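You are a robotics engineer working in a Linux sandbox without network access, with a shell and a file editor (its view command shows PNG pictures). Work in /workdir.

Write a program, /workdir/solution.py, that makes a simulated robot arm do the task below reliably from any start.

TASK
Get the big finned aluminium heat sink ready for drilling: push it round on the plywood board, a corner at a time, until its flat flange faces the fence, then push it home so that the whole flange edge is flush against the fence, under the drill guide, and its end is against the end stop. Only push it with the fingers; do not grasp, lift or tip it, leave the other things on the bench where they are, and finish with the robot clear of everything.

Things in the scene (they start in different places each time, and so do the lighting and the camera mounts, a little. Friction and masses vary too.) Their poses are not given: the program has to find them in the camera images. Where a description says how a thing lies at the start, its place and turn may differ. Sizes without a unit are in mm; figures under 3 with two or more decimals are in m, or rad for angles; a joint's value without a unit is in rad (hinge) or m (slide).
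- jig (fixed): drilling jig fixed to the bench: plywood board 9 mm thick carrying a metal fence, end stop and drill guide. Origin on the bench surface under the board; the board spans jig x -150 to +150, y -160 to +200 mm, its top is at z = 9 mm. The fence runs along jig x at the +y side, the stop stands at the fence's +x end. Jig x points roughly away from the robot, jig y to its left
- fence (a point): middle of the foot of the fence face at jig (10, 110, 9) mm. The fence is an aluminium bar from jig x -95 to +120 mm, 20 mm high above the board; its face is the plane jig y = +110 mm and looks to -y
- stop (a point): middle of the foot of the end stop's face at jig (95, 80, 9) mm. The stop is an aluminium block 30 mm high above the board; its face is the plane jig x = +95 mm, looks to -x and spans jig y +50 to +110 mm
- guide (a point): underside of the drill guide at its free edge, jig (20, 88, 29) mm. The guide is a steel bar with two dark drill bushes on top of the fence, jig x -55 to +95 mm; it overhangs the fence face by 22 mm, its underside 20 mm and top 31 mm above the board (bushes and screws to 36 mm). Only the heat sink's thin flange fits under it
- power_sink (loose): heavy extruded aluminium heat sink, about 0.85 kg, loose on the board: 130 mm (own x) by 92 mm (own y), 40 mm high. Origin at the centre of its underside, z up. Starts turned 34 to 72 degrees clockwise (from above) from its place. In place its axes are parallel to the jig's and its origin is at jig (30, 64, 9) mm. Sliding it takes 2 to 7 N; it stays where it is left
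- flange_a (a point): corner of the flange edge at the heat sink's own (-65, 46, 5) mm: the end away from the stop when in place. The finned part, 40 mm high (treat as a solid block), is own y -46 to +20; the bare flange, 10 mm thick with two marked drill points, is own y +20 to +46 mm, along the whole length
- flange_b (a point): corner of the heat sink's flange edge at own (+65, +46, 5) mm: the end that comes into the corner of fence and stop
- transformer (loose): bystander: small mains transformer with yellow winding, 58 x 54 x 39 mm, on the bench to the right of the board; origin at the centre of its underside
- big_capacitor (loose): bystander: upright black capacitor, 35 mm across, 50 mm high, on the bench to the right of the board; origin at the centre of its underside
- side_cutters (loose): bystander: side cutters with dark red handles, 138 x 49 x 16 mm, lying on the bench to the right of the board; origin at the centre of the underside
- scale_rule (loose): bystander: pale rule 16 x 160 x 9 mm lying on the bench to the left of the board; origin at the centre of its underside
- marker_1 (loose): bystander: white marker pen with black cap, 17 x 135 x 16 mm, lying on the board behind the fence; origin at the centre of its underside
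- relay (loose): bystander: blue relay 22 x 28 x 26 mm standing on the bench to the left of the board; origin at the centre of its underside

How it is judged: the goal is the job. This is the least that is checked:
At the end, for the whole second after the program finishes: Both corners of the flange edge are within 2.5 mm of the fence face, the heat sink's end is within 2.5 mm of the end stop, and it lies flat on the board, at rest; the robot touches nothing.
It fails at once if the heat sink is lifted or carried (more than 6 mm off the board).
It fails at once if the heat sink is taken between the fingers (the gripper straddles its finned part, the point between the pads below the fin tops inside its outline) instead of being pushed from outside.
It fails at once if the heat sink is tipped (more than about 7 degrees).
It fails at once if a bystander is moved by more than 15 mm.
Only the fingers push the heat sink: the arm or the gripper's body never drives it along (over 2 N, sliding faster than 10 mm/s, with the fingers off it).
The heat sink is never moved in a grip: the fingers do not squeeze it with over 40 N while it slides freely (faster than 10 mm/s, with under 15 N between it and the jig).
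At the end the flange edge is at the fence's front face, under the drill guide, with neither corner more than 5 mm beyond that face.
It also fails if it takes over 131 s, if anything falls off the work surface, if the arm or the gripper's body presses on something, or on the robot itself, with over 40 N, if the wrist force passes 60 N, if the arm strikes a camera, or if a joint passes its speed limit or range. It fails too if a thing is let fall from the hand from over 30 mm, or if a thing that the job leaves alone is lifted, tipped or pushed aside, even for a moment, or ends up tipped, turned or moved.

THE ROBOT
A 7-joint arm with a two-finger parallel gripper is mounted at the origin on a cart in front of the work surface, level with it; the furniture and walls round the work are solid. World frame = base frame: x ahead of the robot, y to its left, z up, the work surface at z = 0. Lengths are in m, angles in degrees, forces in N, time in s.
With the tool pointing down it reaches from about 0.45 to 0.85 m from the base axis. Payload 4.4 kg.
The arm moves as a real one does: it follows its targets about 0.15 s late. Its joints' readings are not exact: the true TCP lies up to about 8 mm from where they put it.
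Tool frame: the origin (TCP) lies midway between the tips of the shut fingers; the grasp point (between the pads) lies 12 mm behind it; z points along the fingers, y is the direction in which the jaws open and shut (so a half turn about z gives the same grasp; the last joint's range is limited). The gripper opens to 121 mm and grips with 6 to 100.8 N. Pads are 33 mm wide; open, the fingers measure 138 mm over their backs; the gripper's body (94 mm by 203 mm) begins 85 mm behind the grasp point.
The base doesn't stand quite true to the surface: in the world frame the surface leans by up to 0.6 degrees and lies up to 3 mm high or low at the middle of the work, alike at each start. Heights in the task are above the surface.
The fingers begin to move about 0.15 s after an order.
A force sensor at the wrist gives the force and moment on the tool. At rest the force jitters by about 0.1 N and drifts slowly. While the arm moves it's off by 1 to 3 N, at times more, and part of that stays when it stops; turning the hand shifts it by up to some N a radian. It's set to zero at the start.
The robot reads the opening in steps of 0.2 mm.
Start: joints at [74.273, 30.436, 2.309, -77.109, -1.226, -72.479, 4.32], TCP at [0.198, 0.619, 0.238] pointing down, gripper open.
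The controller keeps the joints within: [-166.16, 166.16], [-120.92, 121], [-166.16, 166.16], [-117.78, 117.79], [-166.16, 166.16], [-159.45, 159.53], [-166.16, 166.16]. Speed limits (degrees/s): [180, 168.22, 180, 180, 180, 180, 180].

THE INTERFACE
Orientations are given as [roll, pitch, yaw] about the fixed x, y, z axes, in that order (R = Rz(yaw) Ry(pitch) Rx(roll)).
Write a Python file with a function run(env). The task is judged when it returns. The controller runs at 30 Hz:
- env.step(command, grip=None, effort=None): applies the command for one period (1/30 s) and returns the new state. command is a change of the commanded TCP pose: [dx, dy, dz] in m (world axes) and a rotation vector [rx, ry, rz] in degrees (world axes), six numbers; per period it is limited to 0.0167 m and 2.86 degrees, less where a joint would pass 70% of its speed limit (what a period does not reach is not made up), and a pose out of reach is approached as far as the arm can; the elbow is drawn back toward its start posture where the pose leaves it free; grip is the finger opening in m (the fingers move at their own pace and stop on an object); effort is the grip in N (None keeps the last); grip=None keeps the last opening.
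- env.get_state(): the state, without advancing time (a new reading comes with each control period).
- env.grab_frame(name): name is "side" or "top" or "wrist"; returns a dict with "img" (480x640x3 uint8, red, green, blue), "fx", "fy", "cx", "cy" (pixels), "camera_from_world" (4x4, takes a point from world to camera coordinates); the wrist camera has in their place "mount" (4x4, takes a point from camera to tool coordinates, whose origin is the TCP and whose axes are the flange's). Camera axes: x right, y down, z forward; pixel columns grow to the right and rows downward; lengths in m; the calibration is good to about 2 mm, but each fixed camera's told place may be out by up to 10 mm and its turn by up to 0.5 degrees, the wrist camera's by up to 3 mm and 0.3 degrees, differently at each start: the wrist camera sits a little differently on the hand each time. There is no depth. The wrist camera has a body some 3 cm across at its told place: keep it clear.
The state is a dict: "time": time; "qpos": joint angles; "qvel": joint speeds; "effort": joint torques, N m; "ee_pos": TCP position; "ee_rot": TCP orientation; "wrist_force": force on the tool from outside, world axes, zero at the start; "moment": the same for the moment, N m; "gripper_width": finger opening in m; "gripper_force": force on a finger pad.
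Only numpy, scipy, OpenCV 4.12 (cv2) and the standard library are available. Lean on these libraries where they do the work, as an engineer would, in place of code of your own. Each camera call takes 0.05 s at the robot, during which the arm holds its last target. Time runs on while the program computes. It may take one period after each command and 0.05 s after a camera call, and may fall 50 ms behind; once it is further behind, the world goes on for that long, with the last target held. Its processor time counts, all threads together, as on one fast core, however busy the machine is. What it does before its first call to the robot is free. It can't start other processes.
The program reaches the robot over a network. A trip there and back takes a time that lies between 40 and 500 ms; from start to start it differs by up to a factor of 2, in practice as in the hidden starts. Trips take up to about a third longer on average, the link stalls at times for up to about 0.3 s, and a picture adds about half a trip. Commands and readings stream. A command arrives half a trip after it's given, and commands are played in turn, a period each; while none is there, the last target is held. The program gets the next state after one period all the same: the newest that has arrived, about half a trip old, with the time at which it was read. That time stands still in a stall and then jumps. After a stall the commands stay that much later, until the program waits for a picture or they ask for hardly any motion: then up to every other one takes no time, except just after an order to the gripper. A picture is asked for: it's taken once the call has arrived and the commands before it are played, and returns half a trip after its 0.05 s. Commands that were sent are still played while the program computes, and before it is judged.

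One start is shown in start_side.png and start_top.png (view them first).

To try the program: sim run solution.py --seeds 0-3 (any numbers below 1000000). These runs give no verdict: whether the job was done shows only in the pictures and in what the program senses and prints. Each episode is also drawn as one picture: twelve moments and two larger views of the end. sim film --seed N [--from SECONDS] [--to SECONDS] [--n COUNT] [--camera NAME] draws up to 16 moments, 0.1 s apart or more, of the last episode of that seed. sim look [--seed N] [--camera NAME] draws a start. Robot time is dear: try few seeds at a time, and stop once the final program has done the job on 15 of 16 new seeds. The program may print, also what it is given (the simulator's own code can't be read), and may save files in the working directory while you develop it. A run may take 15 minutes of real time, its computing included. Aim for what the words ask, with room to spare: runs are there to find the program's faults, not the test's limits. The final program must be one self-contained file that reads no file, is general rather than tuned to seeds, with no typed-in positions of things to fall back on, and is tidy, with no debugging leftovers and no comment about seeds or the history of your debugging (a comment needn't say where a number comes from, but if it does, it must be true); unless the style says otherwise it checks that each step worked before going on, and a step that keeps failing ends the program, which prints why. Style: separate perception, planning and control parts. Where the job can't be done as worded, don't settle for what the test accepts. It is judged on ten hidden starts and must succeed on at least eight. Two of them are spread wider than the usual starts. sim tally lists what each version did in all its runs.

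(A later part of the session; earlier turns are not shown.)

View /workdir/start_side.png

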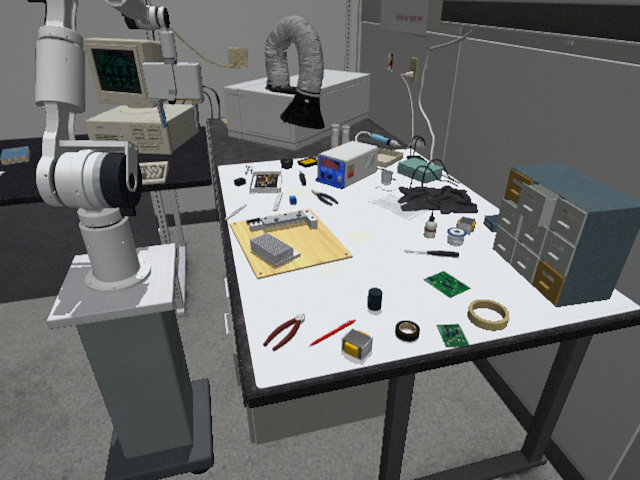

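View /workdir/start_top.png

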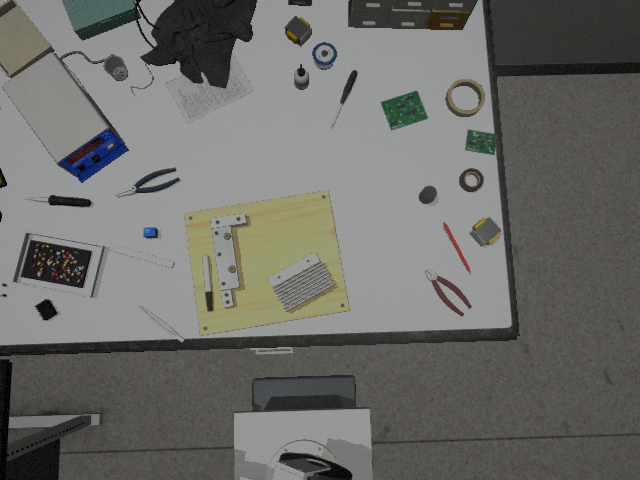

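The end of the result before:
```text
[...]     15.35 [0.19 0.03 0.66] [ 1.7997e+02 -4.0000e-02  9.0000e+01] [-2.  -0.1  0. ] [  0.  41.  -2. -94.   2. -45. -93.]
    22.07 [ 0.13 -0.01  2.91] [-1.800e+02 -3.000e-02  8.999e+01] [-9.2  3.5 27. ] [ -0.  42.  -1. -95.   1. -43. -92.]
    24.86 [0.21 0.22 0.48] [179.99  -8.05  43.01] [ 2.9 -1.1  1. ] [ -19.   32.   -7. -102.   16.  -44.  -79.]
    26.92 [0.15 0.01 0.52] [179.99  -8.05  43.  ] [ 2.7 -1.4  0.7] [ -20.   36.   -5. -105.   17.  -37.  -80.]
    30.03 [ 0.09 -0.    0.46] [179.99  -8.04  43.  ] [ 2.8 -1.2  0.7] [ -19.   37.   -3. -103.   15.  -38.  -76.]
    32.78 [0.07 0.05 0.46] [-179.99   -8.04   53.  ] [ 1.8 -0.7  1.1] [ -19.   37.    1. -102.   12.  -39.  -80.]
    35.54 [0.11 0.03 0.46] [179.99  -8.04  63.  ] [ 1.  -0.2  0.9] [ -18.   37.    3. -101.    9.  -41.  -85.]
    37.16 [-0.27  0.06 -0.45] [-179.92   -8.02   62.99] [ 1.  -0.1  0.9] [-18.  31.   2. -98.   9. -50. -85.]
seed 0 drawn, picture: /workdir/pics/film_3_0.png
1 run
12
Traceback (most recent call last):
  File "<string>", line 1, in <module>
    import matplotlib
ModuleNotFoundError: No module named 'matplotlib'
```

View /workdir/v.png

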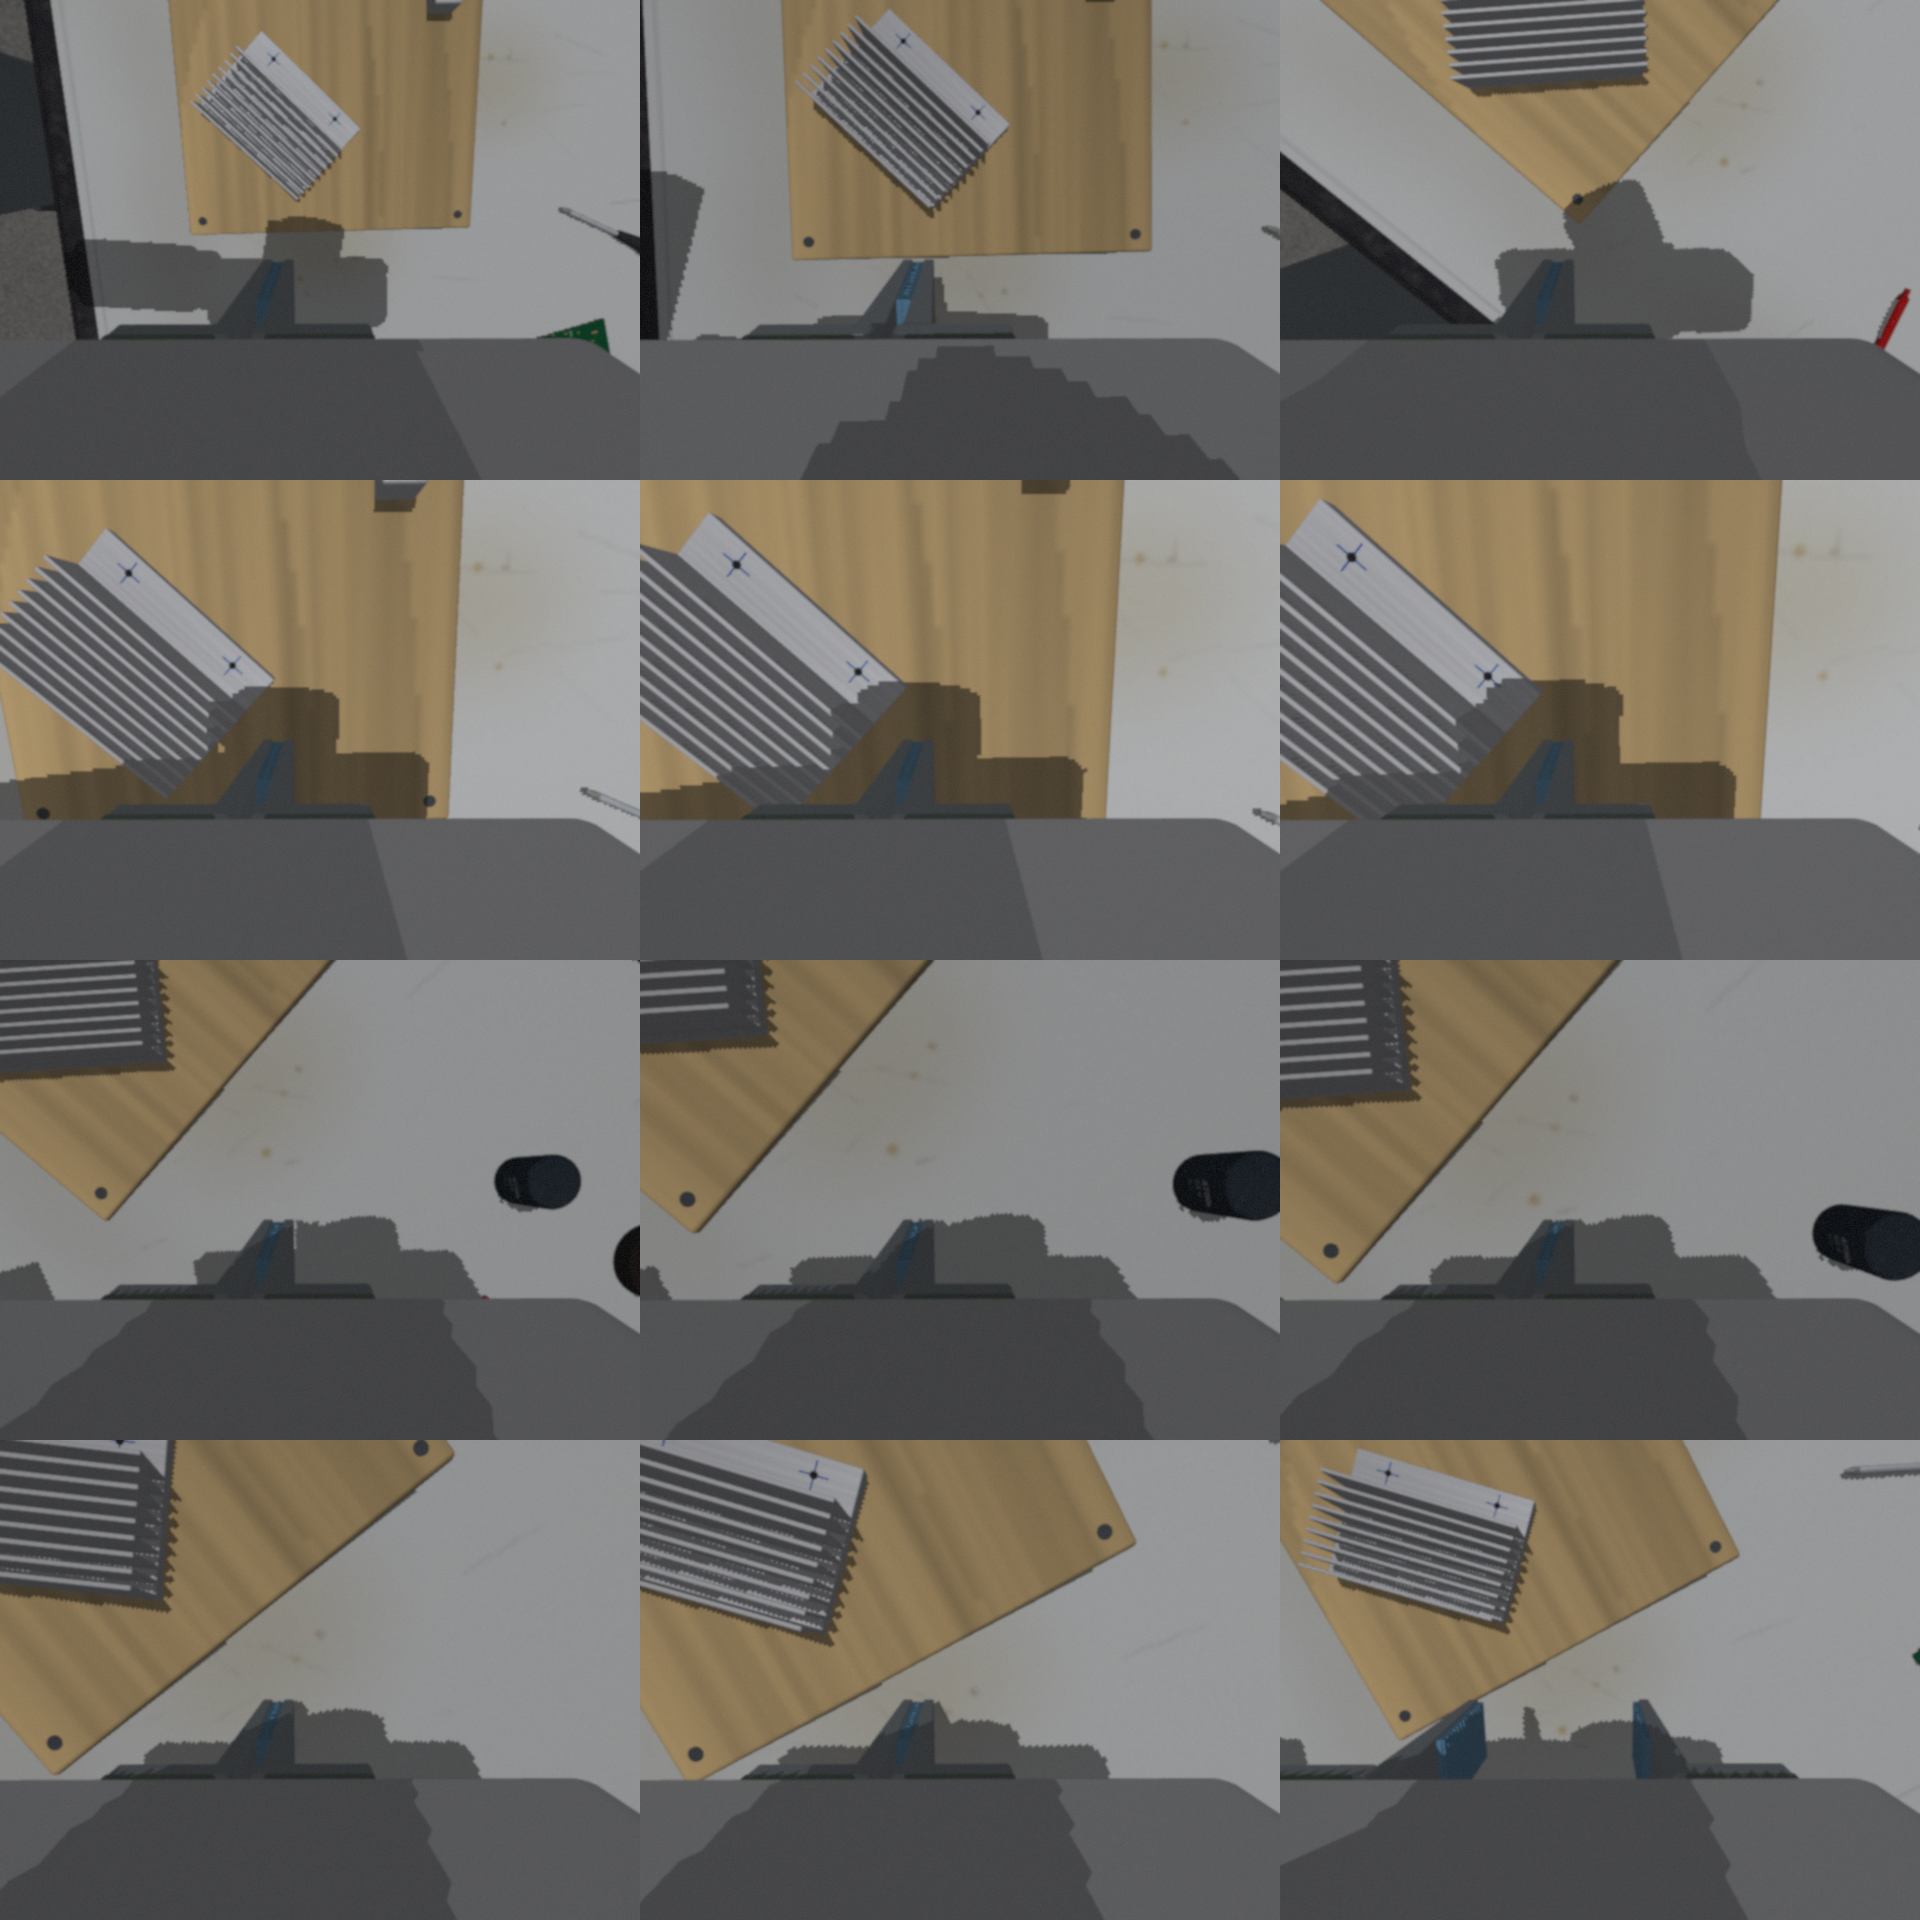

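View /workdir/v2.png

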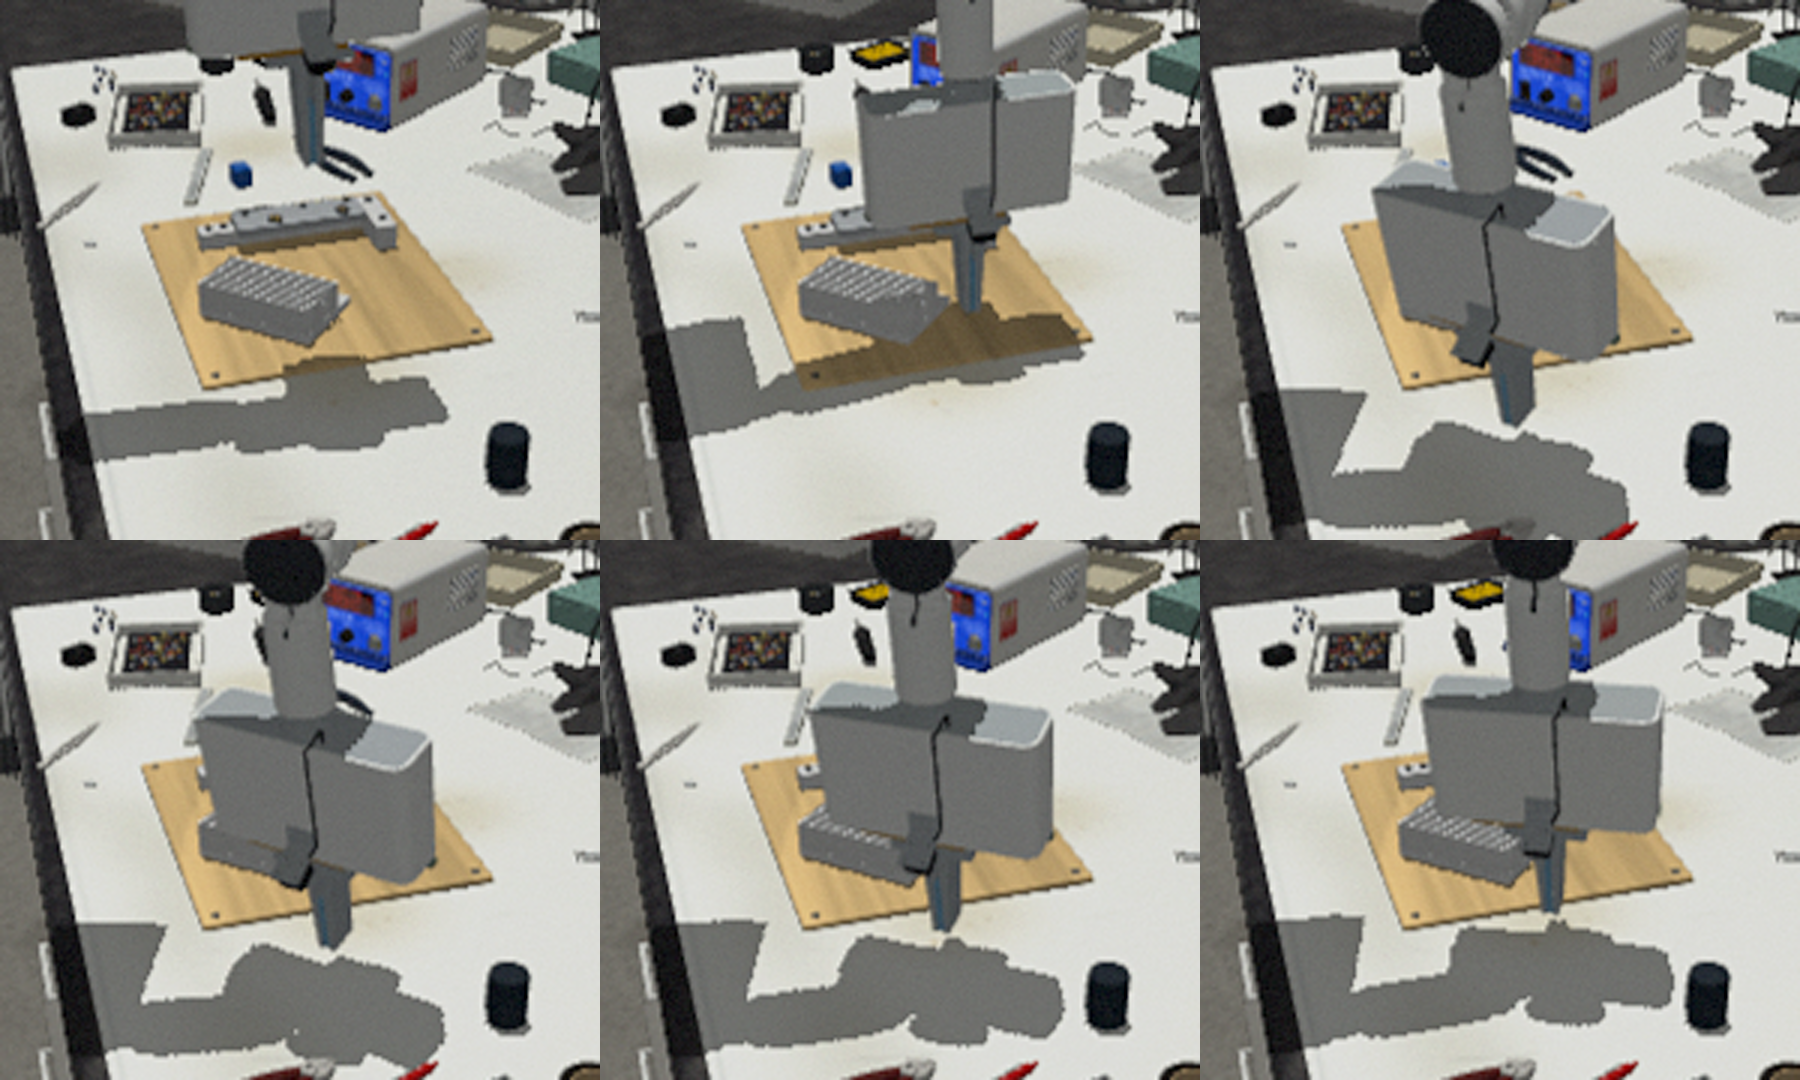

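```bash
cd /workdir; python3 -c "
import cv2,numpy as np,pickle
np.set_printoptions(suppress=True,linewidth=150)
log,fr=pickle.load(open('data/ex0.pkl','rb'))
for i,(P,R,s) in enumerate(log):
    if 20.0<s['time']<22.6 and i%2==0 or 27.4<s['time']<29.3 and i%2==0: print(i,round(s['time'],3),(P*1000).round(2),(s['ee_pos']*1000).round(2),s['wrist_force'].round(1))
print([(round(s['time'],1),s['gripper_width']) for _,_,s in log[10:120:8]])
w=[f['img'][...,::-1] for f in fr if f['name']=='wrist']
cv2.imwrite('v.png',np.vstack([cv2.resize(np.clip(w[i][240:350,100:500]*1.8,0,255).astype('uint8'),None,fx=3,fy=3,interpolation=2) for i in (1,11)]+[cv2.resize(w[1][0:230,130:430],None,fx=4,fy=4,interpolation=2)]))
"
```

View /workdir/v.png

View /workdir/pics/film_3_0.png

```text
440 20.025 [620.  -50.    5.2] [620.11 -49.97   8.34] [-2.   0.3  0.1]
442 20.117 [620.  -50.    4.9] [620.1  -49.97   7.92] [-2.   0.3  0.1]
444 20.183 [620.  -50.    4.6] [620.11 -49.97   7.62] [-1.9  0.3  0. ]
446 20.25 [620.  -50.    4.3] [620.1  -49.97   7.32] [-2.   0.3 -0. ]
448 20.308 [620. -50.   4.] [620.1  -49.97   7.07] [-2.   0.5 -0.1]
450 20.375 [620.  -50.    3.7] [620.1  -49.98   6.77] [-1.9  0.  -0. ]
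452 20.408 [620.  -50.    3.4] [620.11 -49.97   6.62] [-2.   0.4  0. ]
454 20.475 [620.  -50.    3.1] [620.11 -49.98   6.32] [-1.8  0.1 -0. ]
456 20.55 [620.  -50.    2.8] [620.1  -49.97   5.97] [-1.8  0.  -0.2]
458 20.617 [620.  -50.    2.5] [620.12 -49.96   5.68] [-1.6  0.2 -0.2]
460 20.708 [620.  -50.    2.2] [620.1  -49.98   5.26] [-1.7  0.3 -0.4]
462 20.783 [620.  -50.    1.9] [620.1  -49.97   4.93] [-2.  0. -0.]
464 20.858 [620.  -50.    1.6] [620.1  -49.97   4.58] [-1.8 -0.   0.1]
466 20.925 [620.  -50.    1.3] [620.11 -49.98   4.29] [-2.1  0.1 -0.3]
468 20.967 [620.   -50.     1.15] [620.11 -49.99   4.2 ] [-2.8  0.8  6.1]
470 21.033 [620.   -50.     1.15] [620.12 -49.97   4.19] [-3.4  1.2  7.1]
472 21.067 [620.   -50.     1.15] [620.11 -49.98   4.18] [-3.7  1.3  8.2]
474 21.133 [620.   -50.     1.15] [620.12 -49.97   4.16] [-4.5  1.7 11.9]
476 21.25 [620.   -50.     1.15] [620.13 -49.98   4.13] [-5.8  2.3 17. ]
478 21.308 [620.   -50.     1.15] [620.11 -49.99   4.1 ] [-6.6  2.6 19.6]
480 21.375 [620.   -50.     1.15] [620.11 -49.99   4.09] [-7.3  2.9 23. ]
482 21.442 [620.   -50.     1.15] [620.12 -49.99   4.07] [-8.   3.3 25.9]
484 22.142 [620.   -50.     7.41] [620.13 -49.99   4.07] [-9.   3.5 27.2]
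486 22.15 [620.  -50.   24.2] [620.13 -50.     4.06] [-9.3  3.6 27. ]
488 22.15 [620.   -50.    46.19] [620.13 -50.     4.06] [-9.3  3.6 27. ]
490 22.15 [620.   -50.    66.39] [620.13 -50.     4.06] [-9.3  3.6 27. ]
492 22.375 [620.  -50.   78.4] [620.13 -49.99   4.06] [-9.   3.5 27.1]
494 22.417 [619.8  -50.33  80.  ] [620.13 -50.     4.06] [-9.1  3.5 27.1]
496 22.483 [618.22 -52.97  80.  ] [620.13 -50.     4.06] [-9.1  3.4 27.1]
498 22.558 [615.11 -58.17  80.  ] [620.13 -49.98   4.06] [-9.1  3.4 27.1]
580 27.425 [ 529.56 -207.28   23.  ] [ 521.31 -215.08   23.47] [ 2.7 -1.3  0.8]
582 27.483 [ 531.63 -205.35   23.  ] [ 521.36 -214.98   23.44] [ 2.5 -1.4  1. ]
584 27.558 [ 533.71 -203.41   23.  ] [ 521.6  -214.69   23.37] [ 2.7 -1.4  0.7]
586 27.625 [ 535.74 -201.52   23.  ] [ 521.78 -214.25   23.23] [ 2.6 -1.6  1.1]
588 27.675 [ 537.64 -199.75   23.  ] [ 522.2  -213.64   23.13] [ 2.1 -1.2  0.4]
590 27.742 [ 539.33 -198.17   23.  ] [ 523.55 -212.57   23.13] [ 2.3 -1.5  0.8]
592 27.833 [ 540.77 -196.83   23.  ] [ 526.27 -210.57   23.25] [ 2.3 -0.9  0.8]
594 27.883 [ 541.9  -195.77   23.  ] [ 527.95 -209.28   23.31] [ 2.6 -1.4  0.6]
596 27.95 [ 542.68 -195.05   23.  ] [ 530.17 -207.32   23.36] [ 2.6 -1.8  1. ]
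598 28.042 [ 543.07 -194.68   23.  ] [ 533.01 -204.38   23.38] [ 3.  -1.4  1.4]
600 28.083 [ 543.12 -194.64   23.  ] [ 534.29 -203.1    23.39] [ 3.3 -1.3  1. ]
602 28.142 [ 543.12 -194.64   23.  ] [ 536.05 -201.38   23.4 ] [ 3.2 -0.7  0.3]
604 28.217 [ 543.12 -194.64   23.  ] [ 538.12 -199.37   23.41] [ 2.3 -0.8  0.6]
606 28.283 [ 543.12 -194.64   23.  ] [ 539.73 -197.82   23.4 ] [ 2.4 -1.1  0.9]
608 28.325 [ 543.12 -194.64   23.  ] [ 540.59 -197.     23.4 ] [ 2.8 -1.   1. ]
610 28.392 [ 543.12 -194.64   23.  ] [ 541.75 -195.91   23.41] [ 3.  -1.1  0.9]
612 28.417 [ 543.12 -194.64   23.  ] [ 542.08 -195.59   23.41] [ 2.5 -1.1  1.2]
614 28.417 [ 543.12 -194.64   23.  ] [ 542.08 -195.59   23.41] [ 2.5 -1.1  1.2]
[(0.2, 0.12110900000000001), (1.1, 0.12110900000000001), (1.3, 0.12110900000000001), (1.6, 0.10187500000000001), (1.9, 0.060962), (2.1, 0.021027), (2.4, 0.0004890000000000001), (2.7, 0.0004890000000000001), (2.9, 0.0004890000000000001), (3.2, 0.0004890000000000001), (3.4, 0.0004890000000000001), (3.7, 0.0004890000000000001), (4.0, 0.0004890000000000001), (4.3, 0.0004890000000000001)]
```

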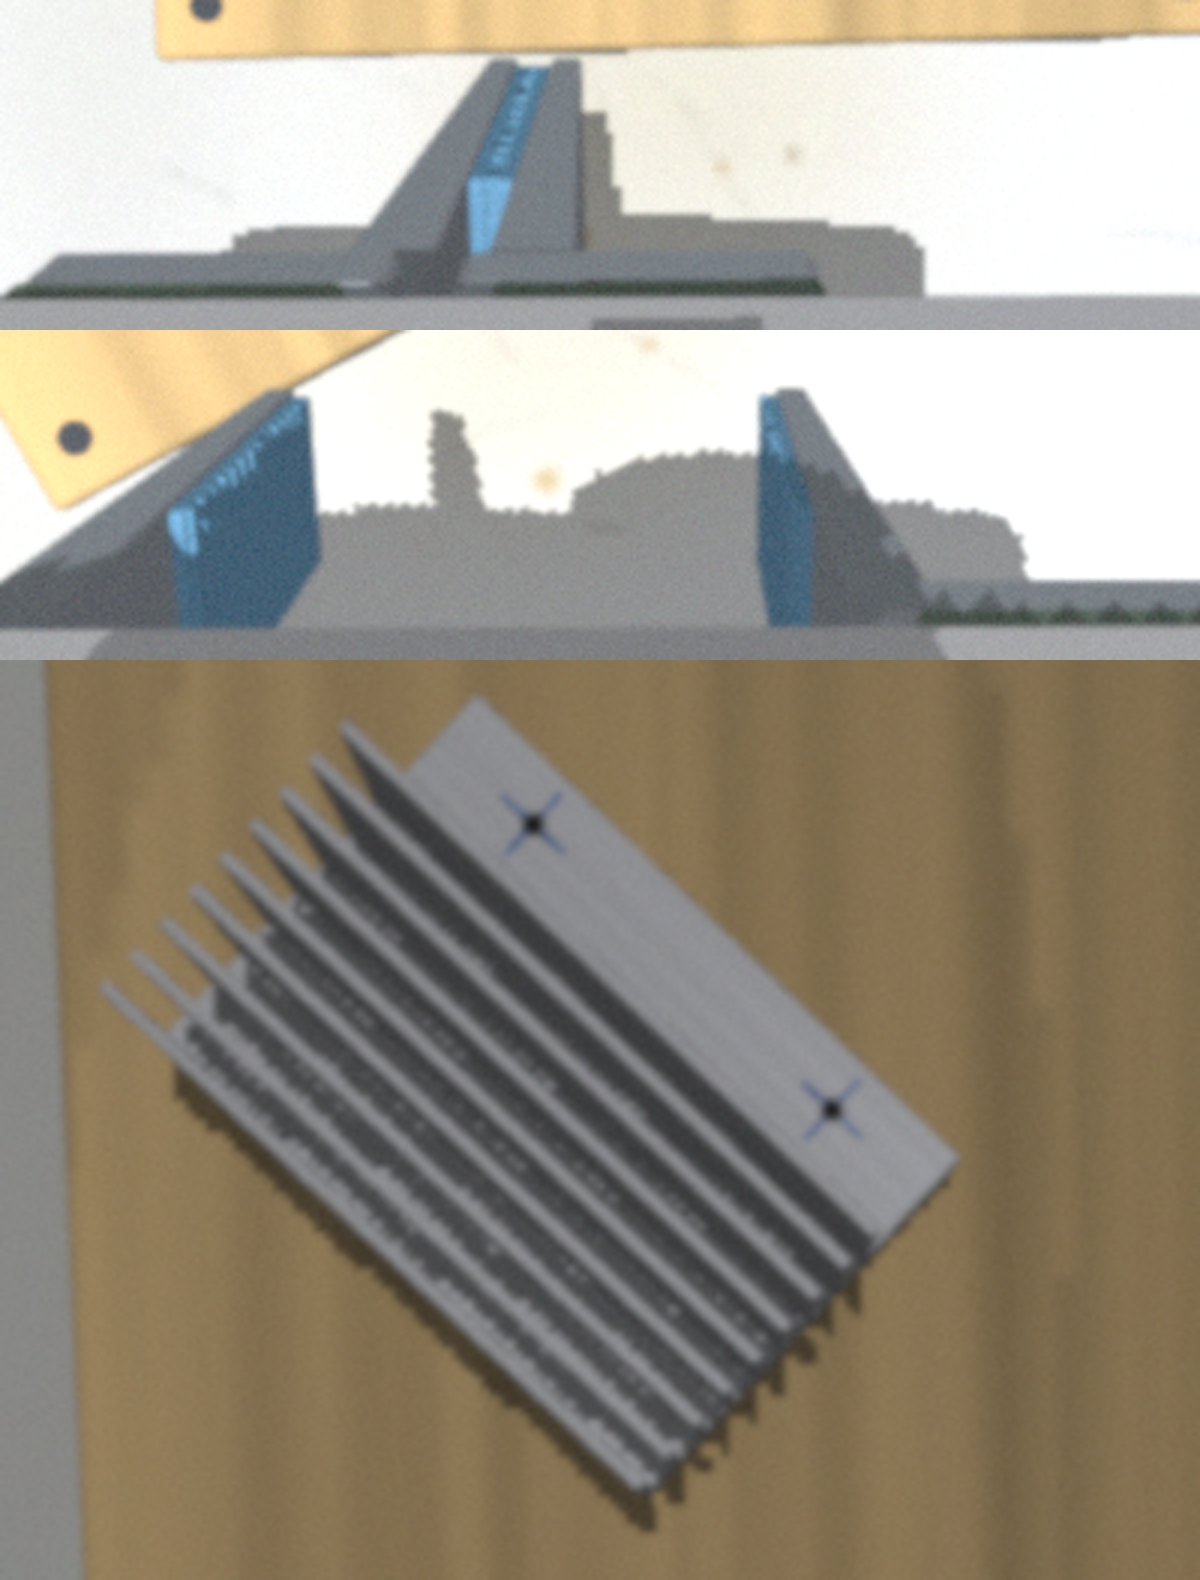

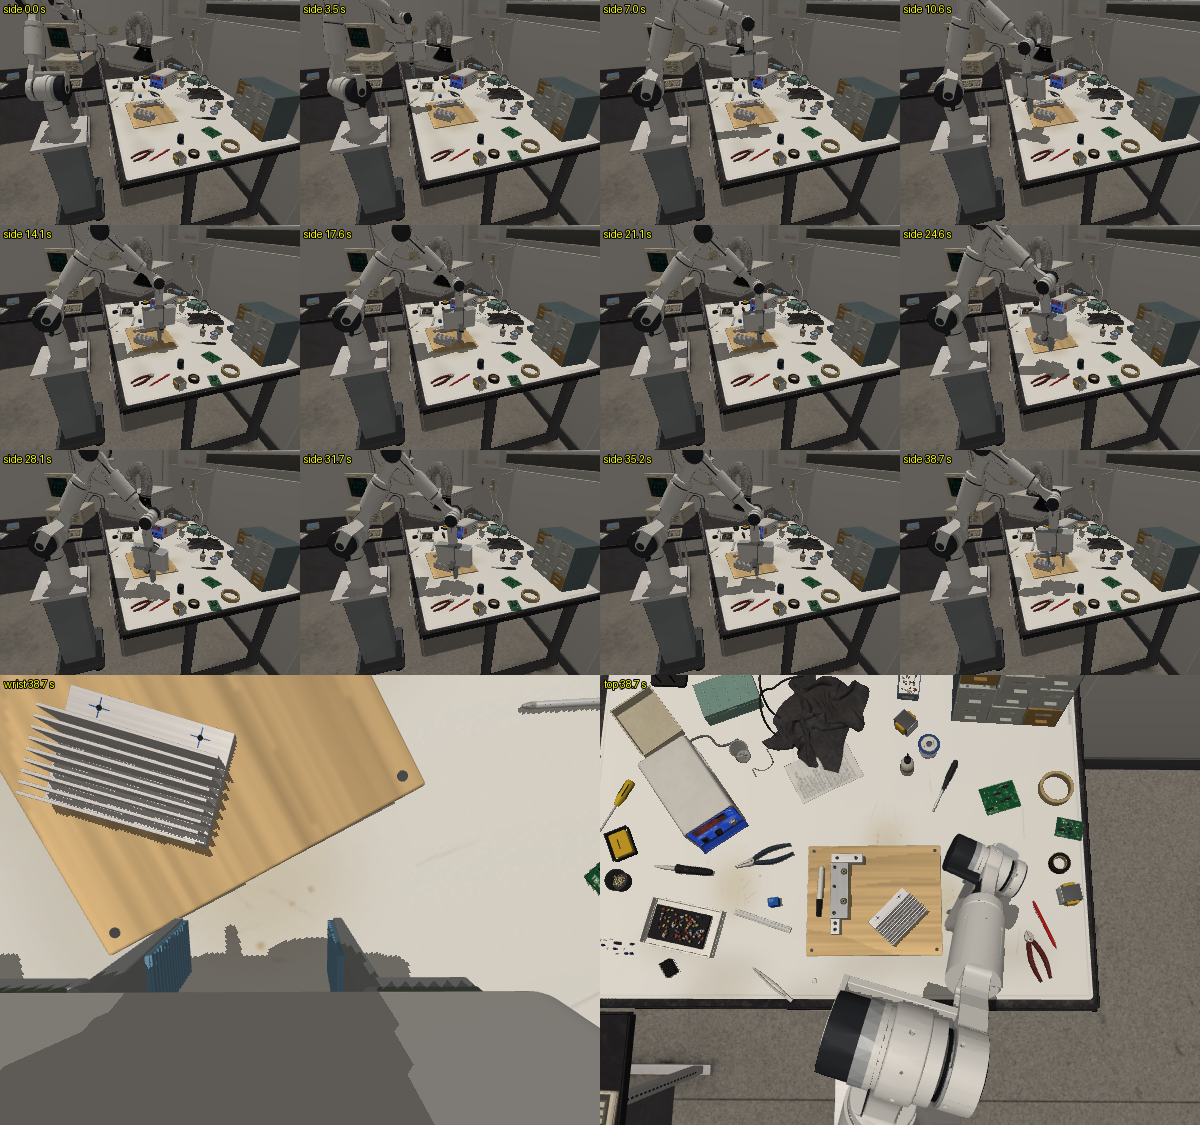

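```bash
cd /workdir; cat > dev/perc.py <<'E'
import itertools
from dataclasses import dataclass

import cv2
import numpy as np
from scipy.ndimage import map_coordinates
from scipy.optimize import least_squares
from scipy.spatial.transform import Rotation

MM = 1e-3
DEG = np.pi / 180


class TaskError(Exception):
    """A step that could not be completed; the message says why."""


# ------------------------------------------------------------------ geometry

def box(x, y, z):
    """The eight corners, in m, of a box given by its three ranges in mm."""
    return np.array(list(itertools.product(x, y, z))) * MM


# The board frame is the jig frame raised to the top of the board.
BOARD = box((-150, 150), (-160, 200), (-9, 0))
FENCE = box((-95, 120), (110, 130), (0, 20))
STOP = box((95, 120), (50, 130), (0, 30))
GUIDE = box((-55, 95), (88, 130), (20, 31))
SINK_BASE = box((-65, 65), (-46, 46), (0, 10))
SINK_FINS = box((-65, 65), (-46, 20), (0, 40))
BOARD_TOP = 9 * MM


def transform(rotation, translation):
    matrix = np.eye(4)
    matrix[:3, :3], matrix[:3, 3] = rotation.as_matrix(), translation
    return matrix


def planar(pose, z=0.0):
    """The 4x4 transform of a planar pose (x, y, yaw)."""
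    return transform(Rotation.from_euler("z", pose[2]), [pose[0], pose[1], z])


def apply(matrix, points):
    return np.asarray(points) @ matrix[:3, :3].T + matrix[:3, 3]


def heading(angle):
    return np.array([np.cos(angle), np.sin(angle)])


def tool_pose(state):
    return transform(Rotation.from_euler("xyz", state["ee_rot"], degrees=True), state["ee_pos"])


# ---------------------------------------------------------------- perception

@dataclass
class Scene:
    board: np.ndarray  # world from board frame
    sink: np.ndarray   # x, y, yaw of the heat sink in the board frame


class View:
    """A calibrated picture, reduced to a map of how wood-coloured each pixel is."""

    HAND_ROW = 312  # the gripper's body fills the wrist picture below this row

    def __init__(self, frame, state):
        self.focal = np.array([frame["fx"], frame["fy"]])
        self.centre = np.array([frame["cx"], frame["cy"]])
        rgb = cv2.GaussianBlur(frame["img"].astype(np.float32), (0, 0), 0.7)
        warm = (rgb[..., 0] + rgb[..., 1]) / 2
        self.wood = (warm - rgb[..., 2]) / (warm + 5)  # a ratio, so shadows drop out
        self.usable = np.zeros(self.wood.shape, np.uint8)
        self.usable[2:-2, 2:-2] = 1
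        if "mount" in frame:
            tool = tool_pose(state)
            self.from_world = np.linalg.inv(tool @ frame["mount"])
            half = state["gripper_width"] / MM / 2
            for side in (-1, 1):
                finger = np.vstack([box((-18, 18), (side * (half - 5), side * (half + 14)), (2, 2)),
                                    box((-23, 23), (side * (half - 5), side * (half + 26)), (-90, -90))])
                self.paint(self.usable, apply(tool, finger), 0)
            self.usable[self.HAND_ROW:] = 0
        else:
            self.from_world = frame["camera_from_world"]

    def project(self, points):
        local = apply(self.from_world, points)
        return local[..., :2] / local[..., 2:] * self.focal + self.centre

    def on_plane(self, pixels, z):
        """World x, y at which the pixels' rays meet the level plane at height z."""
        camera = np.linalg.inv(self.from_world)
        rays = np.c_[(pixels - self.centre) / self.focal, np.ones(len(pixels))] @ camera[:3, :3].T
        return camera[:2, 3] + rays[:, :2] * (z - camera[2, 3]) / rays[:, 2:]

    def paint(self, image, points, value):
        hull = cv2.convexHull(np.round(self.project(points) * 16).astype(np.int32))
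        cv2.fillConvexPoly(image, hull, value, shift=4)


def sample(image, pixels, order=1):
    return map_coordinates(image, [pixels[..., 1], pixels[..., 0]], order=order)


def rectangle(points):
    """Centre, (long, short) sides and long-side direction of the rectangle round the points."""
    centre, size, angle = cv2.minAreaRect((points / MM).astype(np.float32))
    return np.array(centre) * MM, np.sort(size)[::-1] * MM, (angle + 90 * (size[1] > size[0])) * DEG


def wrap_half_turn(angle, middle):
    """The angle, give or take half turns, that is nearest to middle."""
    return (angle - middle + np.pi / 2) % np.pi - np.pi / 2 + middle


def blobs(mask, min_area):
    contours, _ = cv2.findContours(mask, cv2.RETR_EXTERNAL, cv2.CHAIN_APPROX_NONE)
    return [c[:, 0] for c in contours if cv2.contourArea(c) > min_area]


def find_scene(view):
    """Rough poses from the top camera: a wood-coloured rectangle with a grey one on it."""
    kernel = np.ones((3, 3), np.uint8)
    for level in (0.28, 0.34, 0.22, 0.40, 0.16, 0.46, 0.10):
        wood = cv2.morphologyEx((view.wood > level).astype(np.uint8), cv2.MORPH_OPEN, kernel)
        for outline in blobs(wood, 5000):
            centre, size, angle = rectangle(view.on_plane(outline, BOARD_TOP))
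            if np.abs(size - np.array([360, 300]) * MM).max() > 15 * MM:
                continue
            yaw = wrap_half_turn(angle + np.pi / 2, 0.0)
            board = planar([*(centre - 20 * MM * heading(yaw + np.pi / 2)), yaw], BOARD_TOP)
            inside = cv2.erode(cv2.fillConvexPoly(np.zeros_like(wood), cv2.convexHull(outline), 1), kernel)
            for blob in blobs(cv2.morphologyEx(inside & (1 - wood), cv2.MORPH_OPEN, kernel), 1000):
                centre, size, angle = rectangle(view.on_plane(blob, BOARD_TOP + 20 * MM))
                if np.abs(size - np.array([130, 92]) * MM).max() < 15 * MM:
                    x, y, _ = apply(np.linalg.inv(board), [*centre, BOARD_TOP])
                    return Scene(board, np.array([x, y, wrap_half_turn(angle - yaw, -50 * DEG)]))
    return None


@dataclass
class Outline:
    """Points on the model's edges where, in a view, wood borders on something else."""
    points: np.ndarray   # in the board frame, or the heat sink's where on_sink
    on_sink: np.ndarray
    normals: np.ndarray  # in the picture, pointing to the wood

    def world(self, scene):
        return apply(scene.board, np.where(self.on_sink[:, None],
                                           apply(planar(scene.sink), self.points), self.points))

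    def subset(self, keep):
        return Outline(self.points[keep], self.on_sink[keep], self.normals[keep])


def predict_outline(view, scene):
    sink = scene.board @ planar(scene.sink)
    parts = [(BOARD, scene.board), (FENCE, scene.board), (STOP, scene.board), (GUIDE, scene.board),
             (SINK_BASE, sink), (SINK_FINS, sink)]
    wood = np.zeros_like(view.usable)
    for corners, pose in parts:
        view.paint(wood, apply(pose, corners), int(corners is BOARD))
    points, on_sink, normals = [], [], []
    for corners, pose in parts:
        pixels = view.project(apply(pose, corners))
        hull = cv2.convexHull(pixels.astype(np.float32), returnPoints=False)[:, 0]
        for i, j in zip(hull, np.roll(hull, -1)):
            a, b = corners[i], corners[j]
            if corners is SINK_FINS and a[0] == b[0] and min(a[2], b[2]) > 0:
                continue  # the fins' ends are a comb, not an edge
            spacing = (2 if pose is sink else 5) * MM
            steps = np.linspace(0, 1, int(np.linalg.norm(b - a) / spacing) + 2)[1:-1]
            along = pixels[j] - pixels[i]
            outward = np.array([along[1], -along[0]]) / np.linalg.norm(along)
            points += list(a + steps[:, None] * (b - a))
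            on_sink += [pose is sink] * len(steps)
            normals += [-outward if corners is BOARD else outward] * len(steps)
    outline = Outline(np.array(points), np.array(on_sink), np.array(normals))
    pixels = view.project(outline.world(scene))
    keep = sample(wood, pixels - 2 * outline.normals, 0) == 0
    for offset in (2, 5):
        keep &= sample(wood, pixels + offset * outline.normals, 0) == 1
    for offset in (-4, 4):
        keep &= sample(view.usable, pixels + offset * outline.normals, 0) == 1
    return outline.subset(keep)


def match_edges(view, outline, scene, radius):
    """Search along each normal for the step up to wood; returns pixels and which were found."""
    pixels = view.project(outline.world(scene))
    offsets = np.arange(-radius - 2, radius + 2.25, 0.5)
    rays = pixels[:, None] + offsets[:, None] * outline.normals[:, None]
    profile = sample(view.wood, rays)
    usable = sample(view.usable, rays, 0)
    rise = (profile[:, 6:] - profile[:, :-6]) * usable[:, 6:] * usable[:, :-6]
    offsets = offsets[3:-3]
    best = np.argmax((rise * (1 - 0.4 * np.abs(offsets) / radius))[:, 1:-1], axis=1) + 1
    before, peak, after = (rise[np.arange(len(best)), best + k] for k in (-1, 0, 1))
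    shift = np.clip((after - before) / np.maximum(2 * (2 * peak - before - after), 1e-6), -1, 1)
    return pixels + (offsets[best] + 0.5 * shift)[:, None] * outline.normals, peak > 0.09


def fit_scene(view, guess, board_slack, radii):
    """Fit the board's and the heat sink's poses to the picture, starting from a guess.

    Returns the scene and the shares of the jig's and the heat sink's outlines that match.
    """
    slack = np.r_[[board_slack] * 3, [0.3 * DEG] * 2, board_slack / 0.3, 0.03, 0.03, 0.5]

    def moved(x):
        d = x * slack
        return Scene(guess.board @ transform(Rotation.from_rotvec(d[3:6]), d[:3]), guess.sink + d[6:])

    x = np.zeros(9)
    for radius in radii:
        outline = predict_outline(view, moved(x))
        edges, found = match_edges(view, outline, moved(x), radius)
        matched, scale = outline.subset(found), max(radius / 5, 0.7)

        def misses(x):
            return np.sum((view.project(matched.world(moved(x))) - edges[found]) * matched.normals, axis=1)

        def residuals(x):
            miss = misses(x) / scale
            return np.r_[0.5 * miss / (1 + miss ** 2) ** 0.375, x]

        x = least_squares(residuals, x, max_nfev=8).x
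    good = np.zeros(len(found), bool)
    good[found] = np.abs(misses(x)) < 1.5
    shares = [good[part].sum() / max(part.sum(), 30) for part in (~outline.on_sink, outline.on_sink)]
    return moved(x), *shares
E
cat > dev/show.py <<'E'
import cv2,numpy as np
def draw(S,f,view,sc,k=1):
    im=cv2.resize(np.clip(f['img'][...,::-1]*1.3,0,255).astype('uint8'),None,fx=k,fy=k,interpolation=2)
    o=S.predict_outline(view,sc); p=view.project(o.world(sc)); e,ok=S.match_edges(view,o,sc,3)
    for a,b,g in zip(p,e,ok):
        cv2.circle(im,tuple(((a+.5)*k-.5).round().astype(int)),1,(0,255,0) if g and np.linalg.norm(a-b)<1.5 else (0,0,255),-1)
    return im[:330*k]
def tile(w,n=3):
    w=w+[w[0]*0]*(-len(w)%n); return np.vstack([np.hstack(w[i:i+n]) for i in range(0,len(w),n)])
def desc(sc):
    from scipy.spatial.transform import Rotation as R
    return f"{(sc.board[:3,3]*1e3).round(1)} {R.from_matrix(sc.board[:3,:3]).as_euler('xyz',degrees=True).round(2)} sink {(sc.sink*[1e3,1e3,57.296]).round(1)}"
E
cat > dev/t2.py <<'E'
import pickle,time,perc as S
from show import *
np.set_printoptions(suppress=True)
log,fr=pickle.load(open('data/ex0.pkl','rb'))
sc=S.find_scene(S.View(fr[0],None)); print(desc(sc)); o=[]; first=True
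for f in fr:
    if f['name']!='wrist': continue
    t=time.time(); v=S.View(f,f['s'])
    sc,a,b=S.fit_scene(v,sc,.015 if first else .003,(35,20,10,5,3) if first else (20,10,5,3)); first=False
    print(desc(sc),round(a,2),round(b,2),round(time.time()-t,3)); o.append(draw(S,f,v,sc))
cv2.imwrite('v.png',tile(o))
E
python3 dev/t2.py
```

View /workdir/v.png

```text
[591.8  45.7   9. ] [0.   0.   0.08] sink [-47.1 -43.6 -43.5]
[577.5  45.4   2.4] [0.2  0.08 1.52] sink [-45.4 -42.7 -44.3] 0.99 0.94 0.054
[577.8  46.    3.1] [ 0.52 -0.05  1.54] sink [-45.6 -42.  -44.6] 0.95 0.91 0.044
[578.1  47.2   0.6] [0.43 0.04 1.32] sink [-46.2 -41.7 -44.5] 1.0 1.0 0.035
[579.4  44.3   6.2] [0.39 0.21 1.5 ] sink [-45.9 -42.2 -44.3] 0.97 1.0 0.041
[578.8  44.3   6.6] [0.56 0.23 1.74] sink [-45.6 -42.  -44.6] 1.0 1.0 0.035
[579.   44.3   7. ] [0.55 0.25 1.79] sink [-45.4 -41.7 -44.7] 1.0 1.0 0.029
[579.3  48.6   8.1] [0.5  0.31 1.12] sink [-48.4 -43.7 -44.2] 1.0 1.0 0.037
[579.6  48.8   7.9] [0.46 0.33 1.04] sink [-48.4 -43.7 -44.2] 1.0 1.0 0.031
[579.6  48.3   7.8] [0.39 0.34 1.11] sink [-48.2 -43.6 -44.3] 1.0 1.0 0.03
[579.6  47.3   7.4] [0.33 0.39 1.26] sink [-47.9 -43.2 -44.3] 0.98 1.0 0.032
[577.9  46.4   5.5] [0.42 0.37 1.41] sink [-46.2 -42.  -44.4] 1.0 1.0 0.037
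[578.3  46.3   5.4] [0.65 0.32 1.32] sink [-47.  -42.3 -44.3] 1.0 0.99 0.044
```

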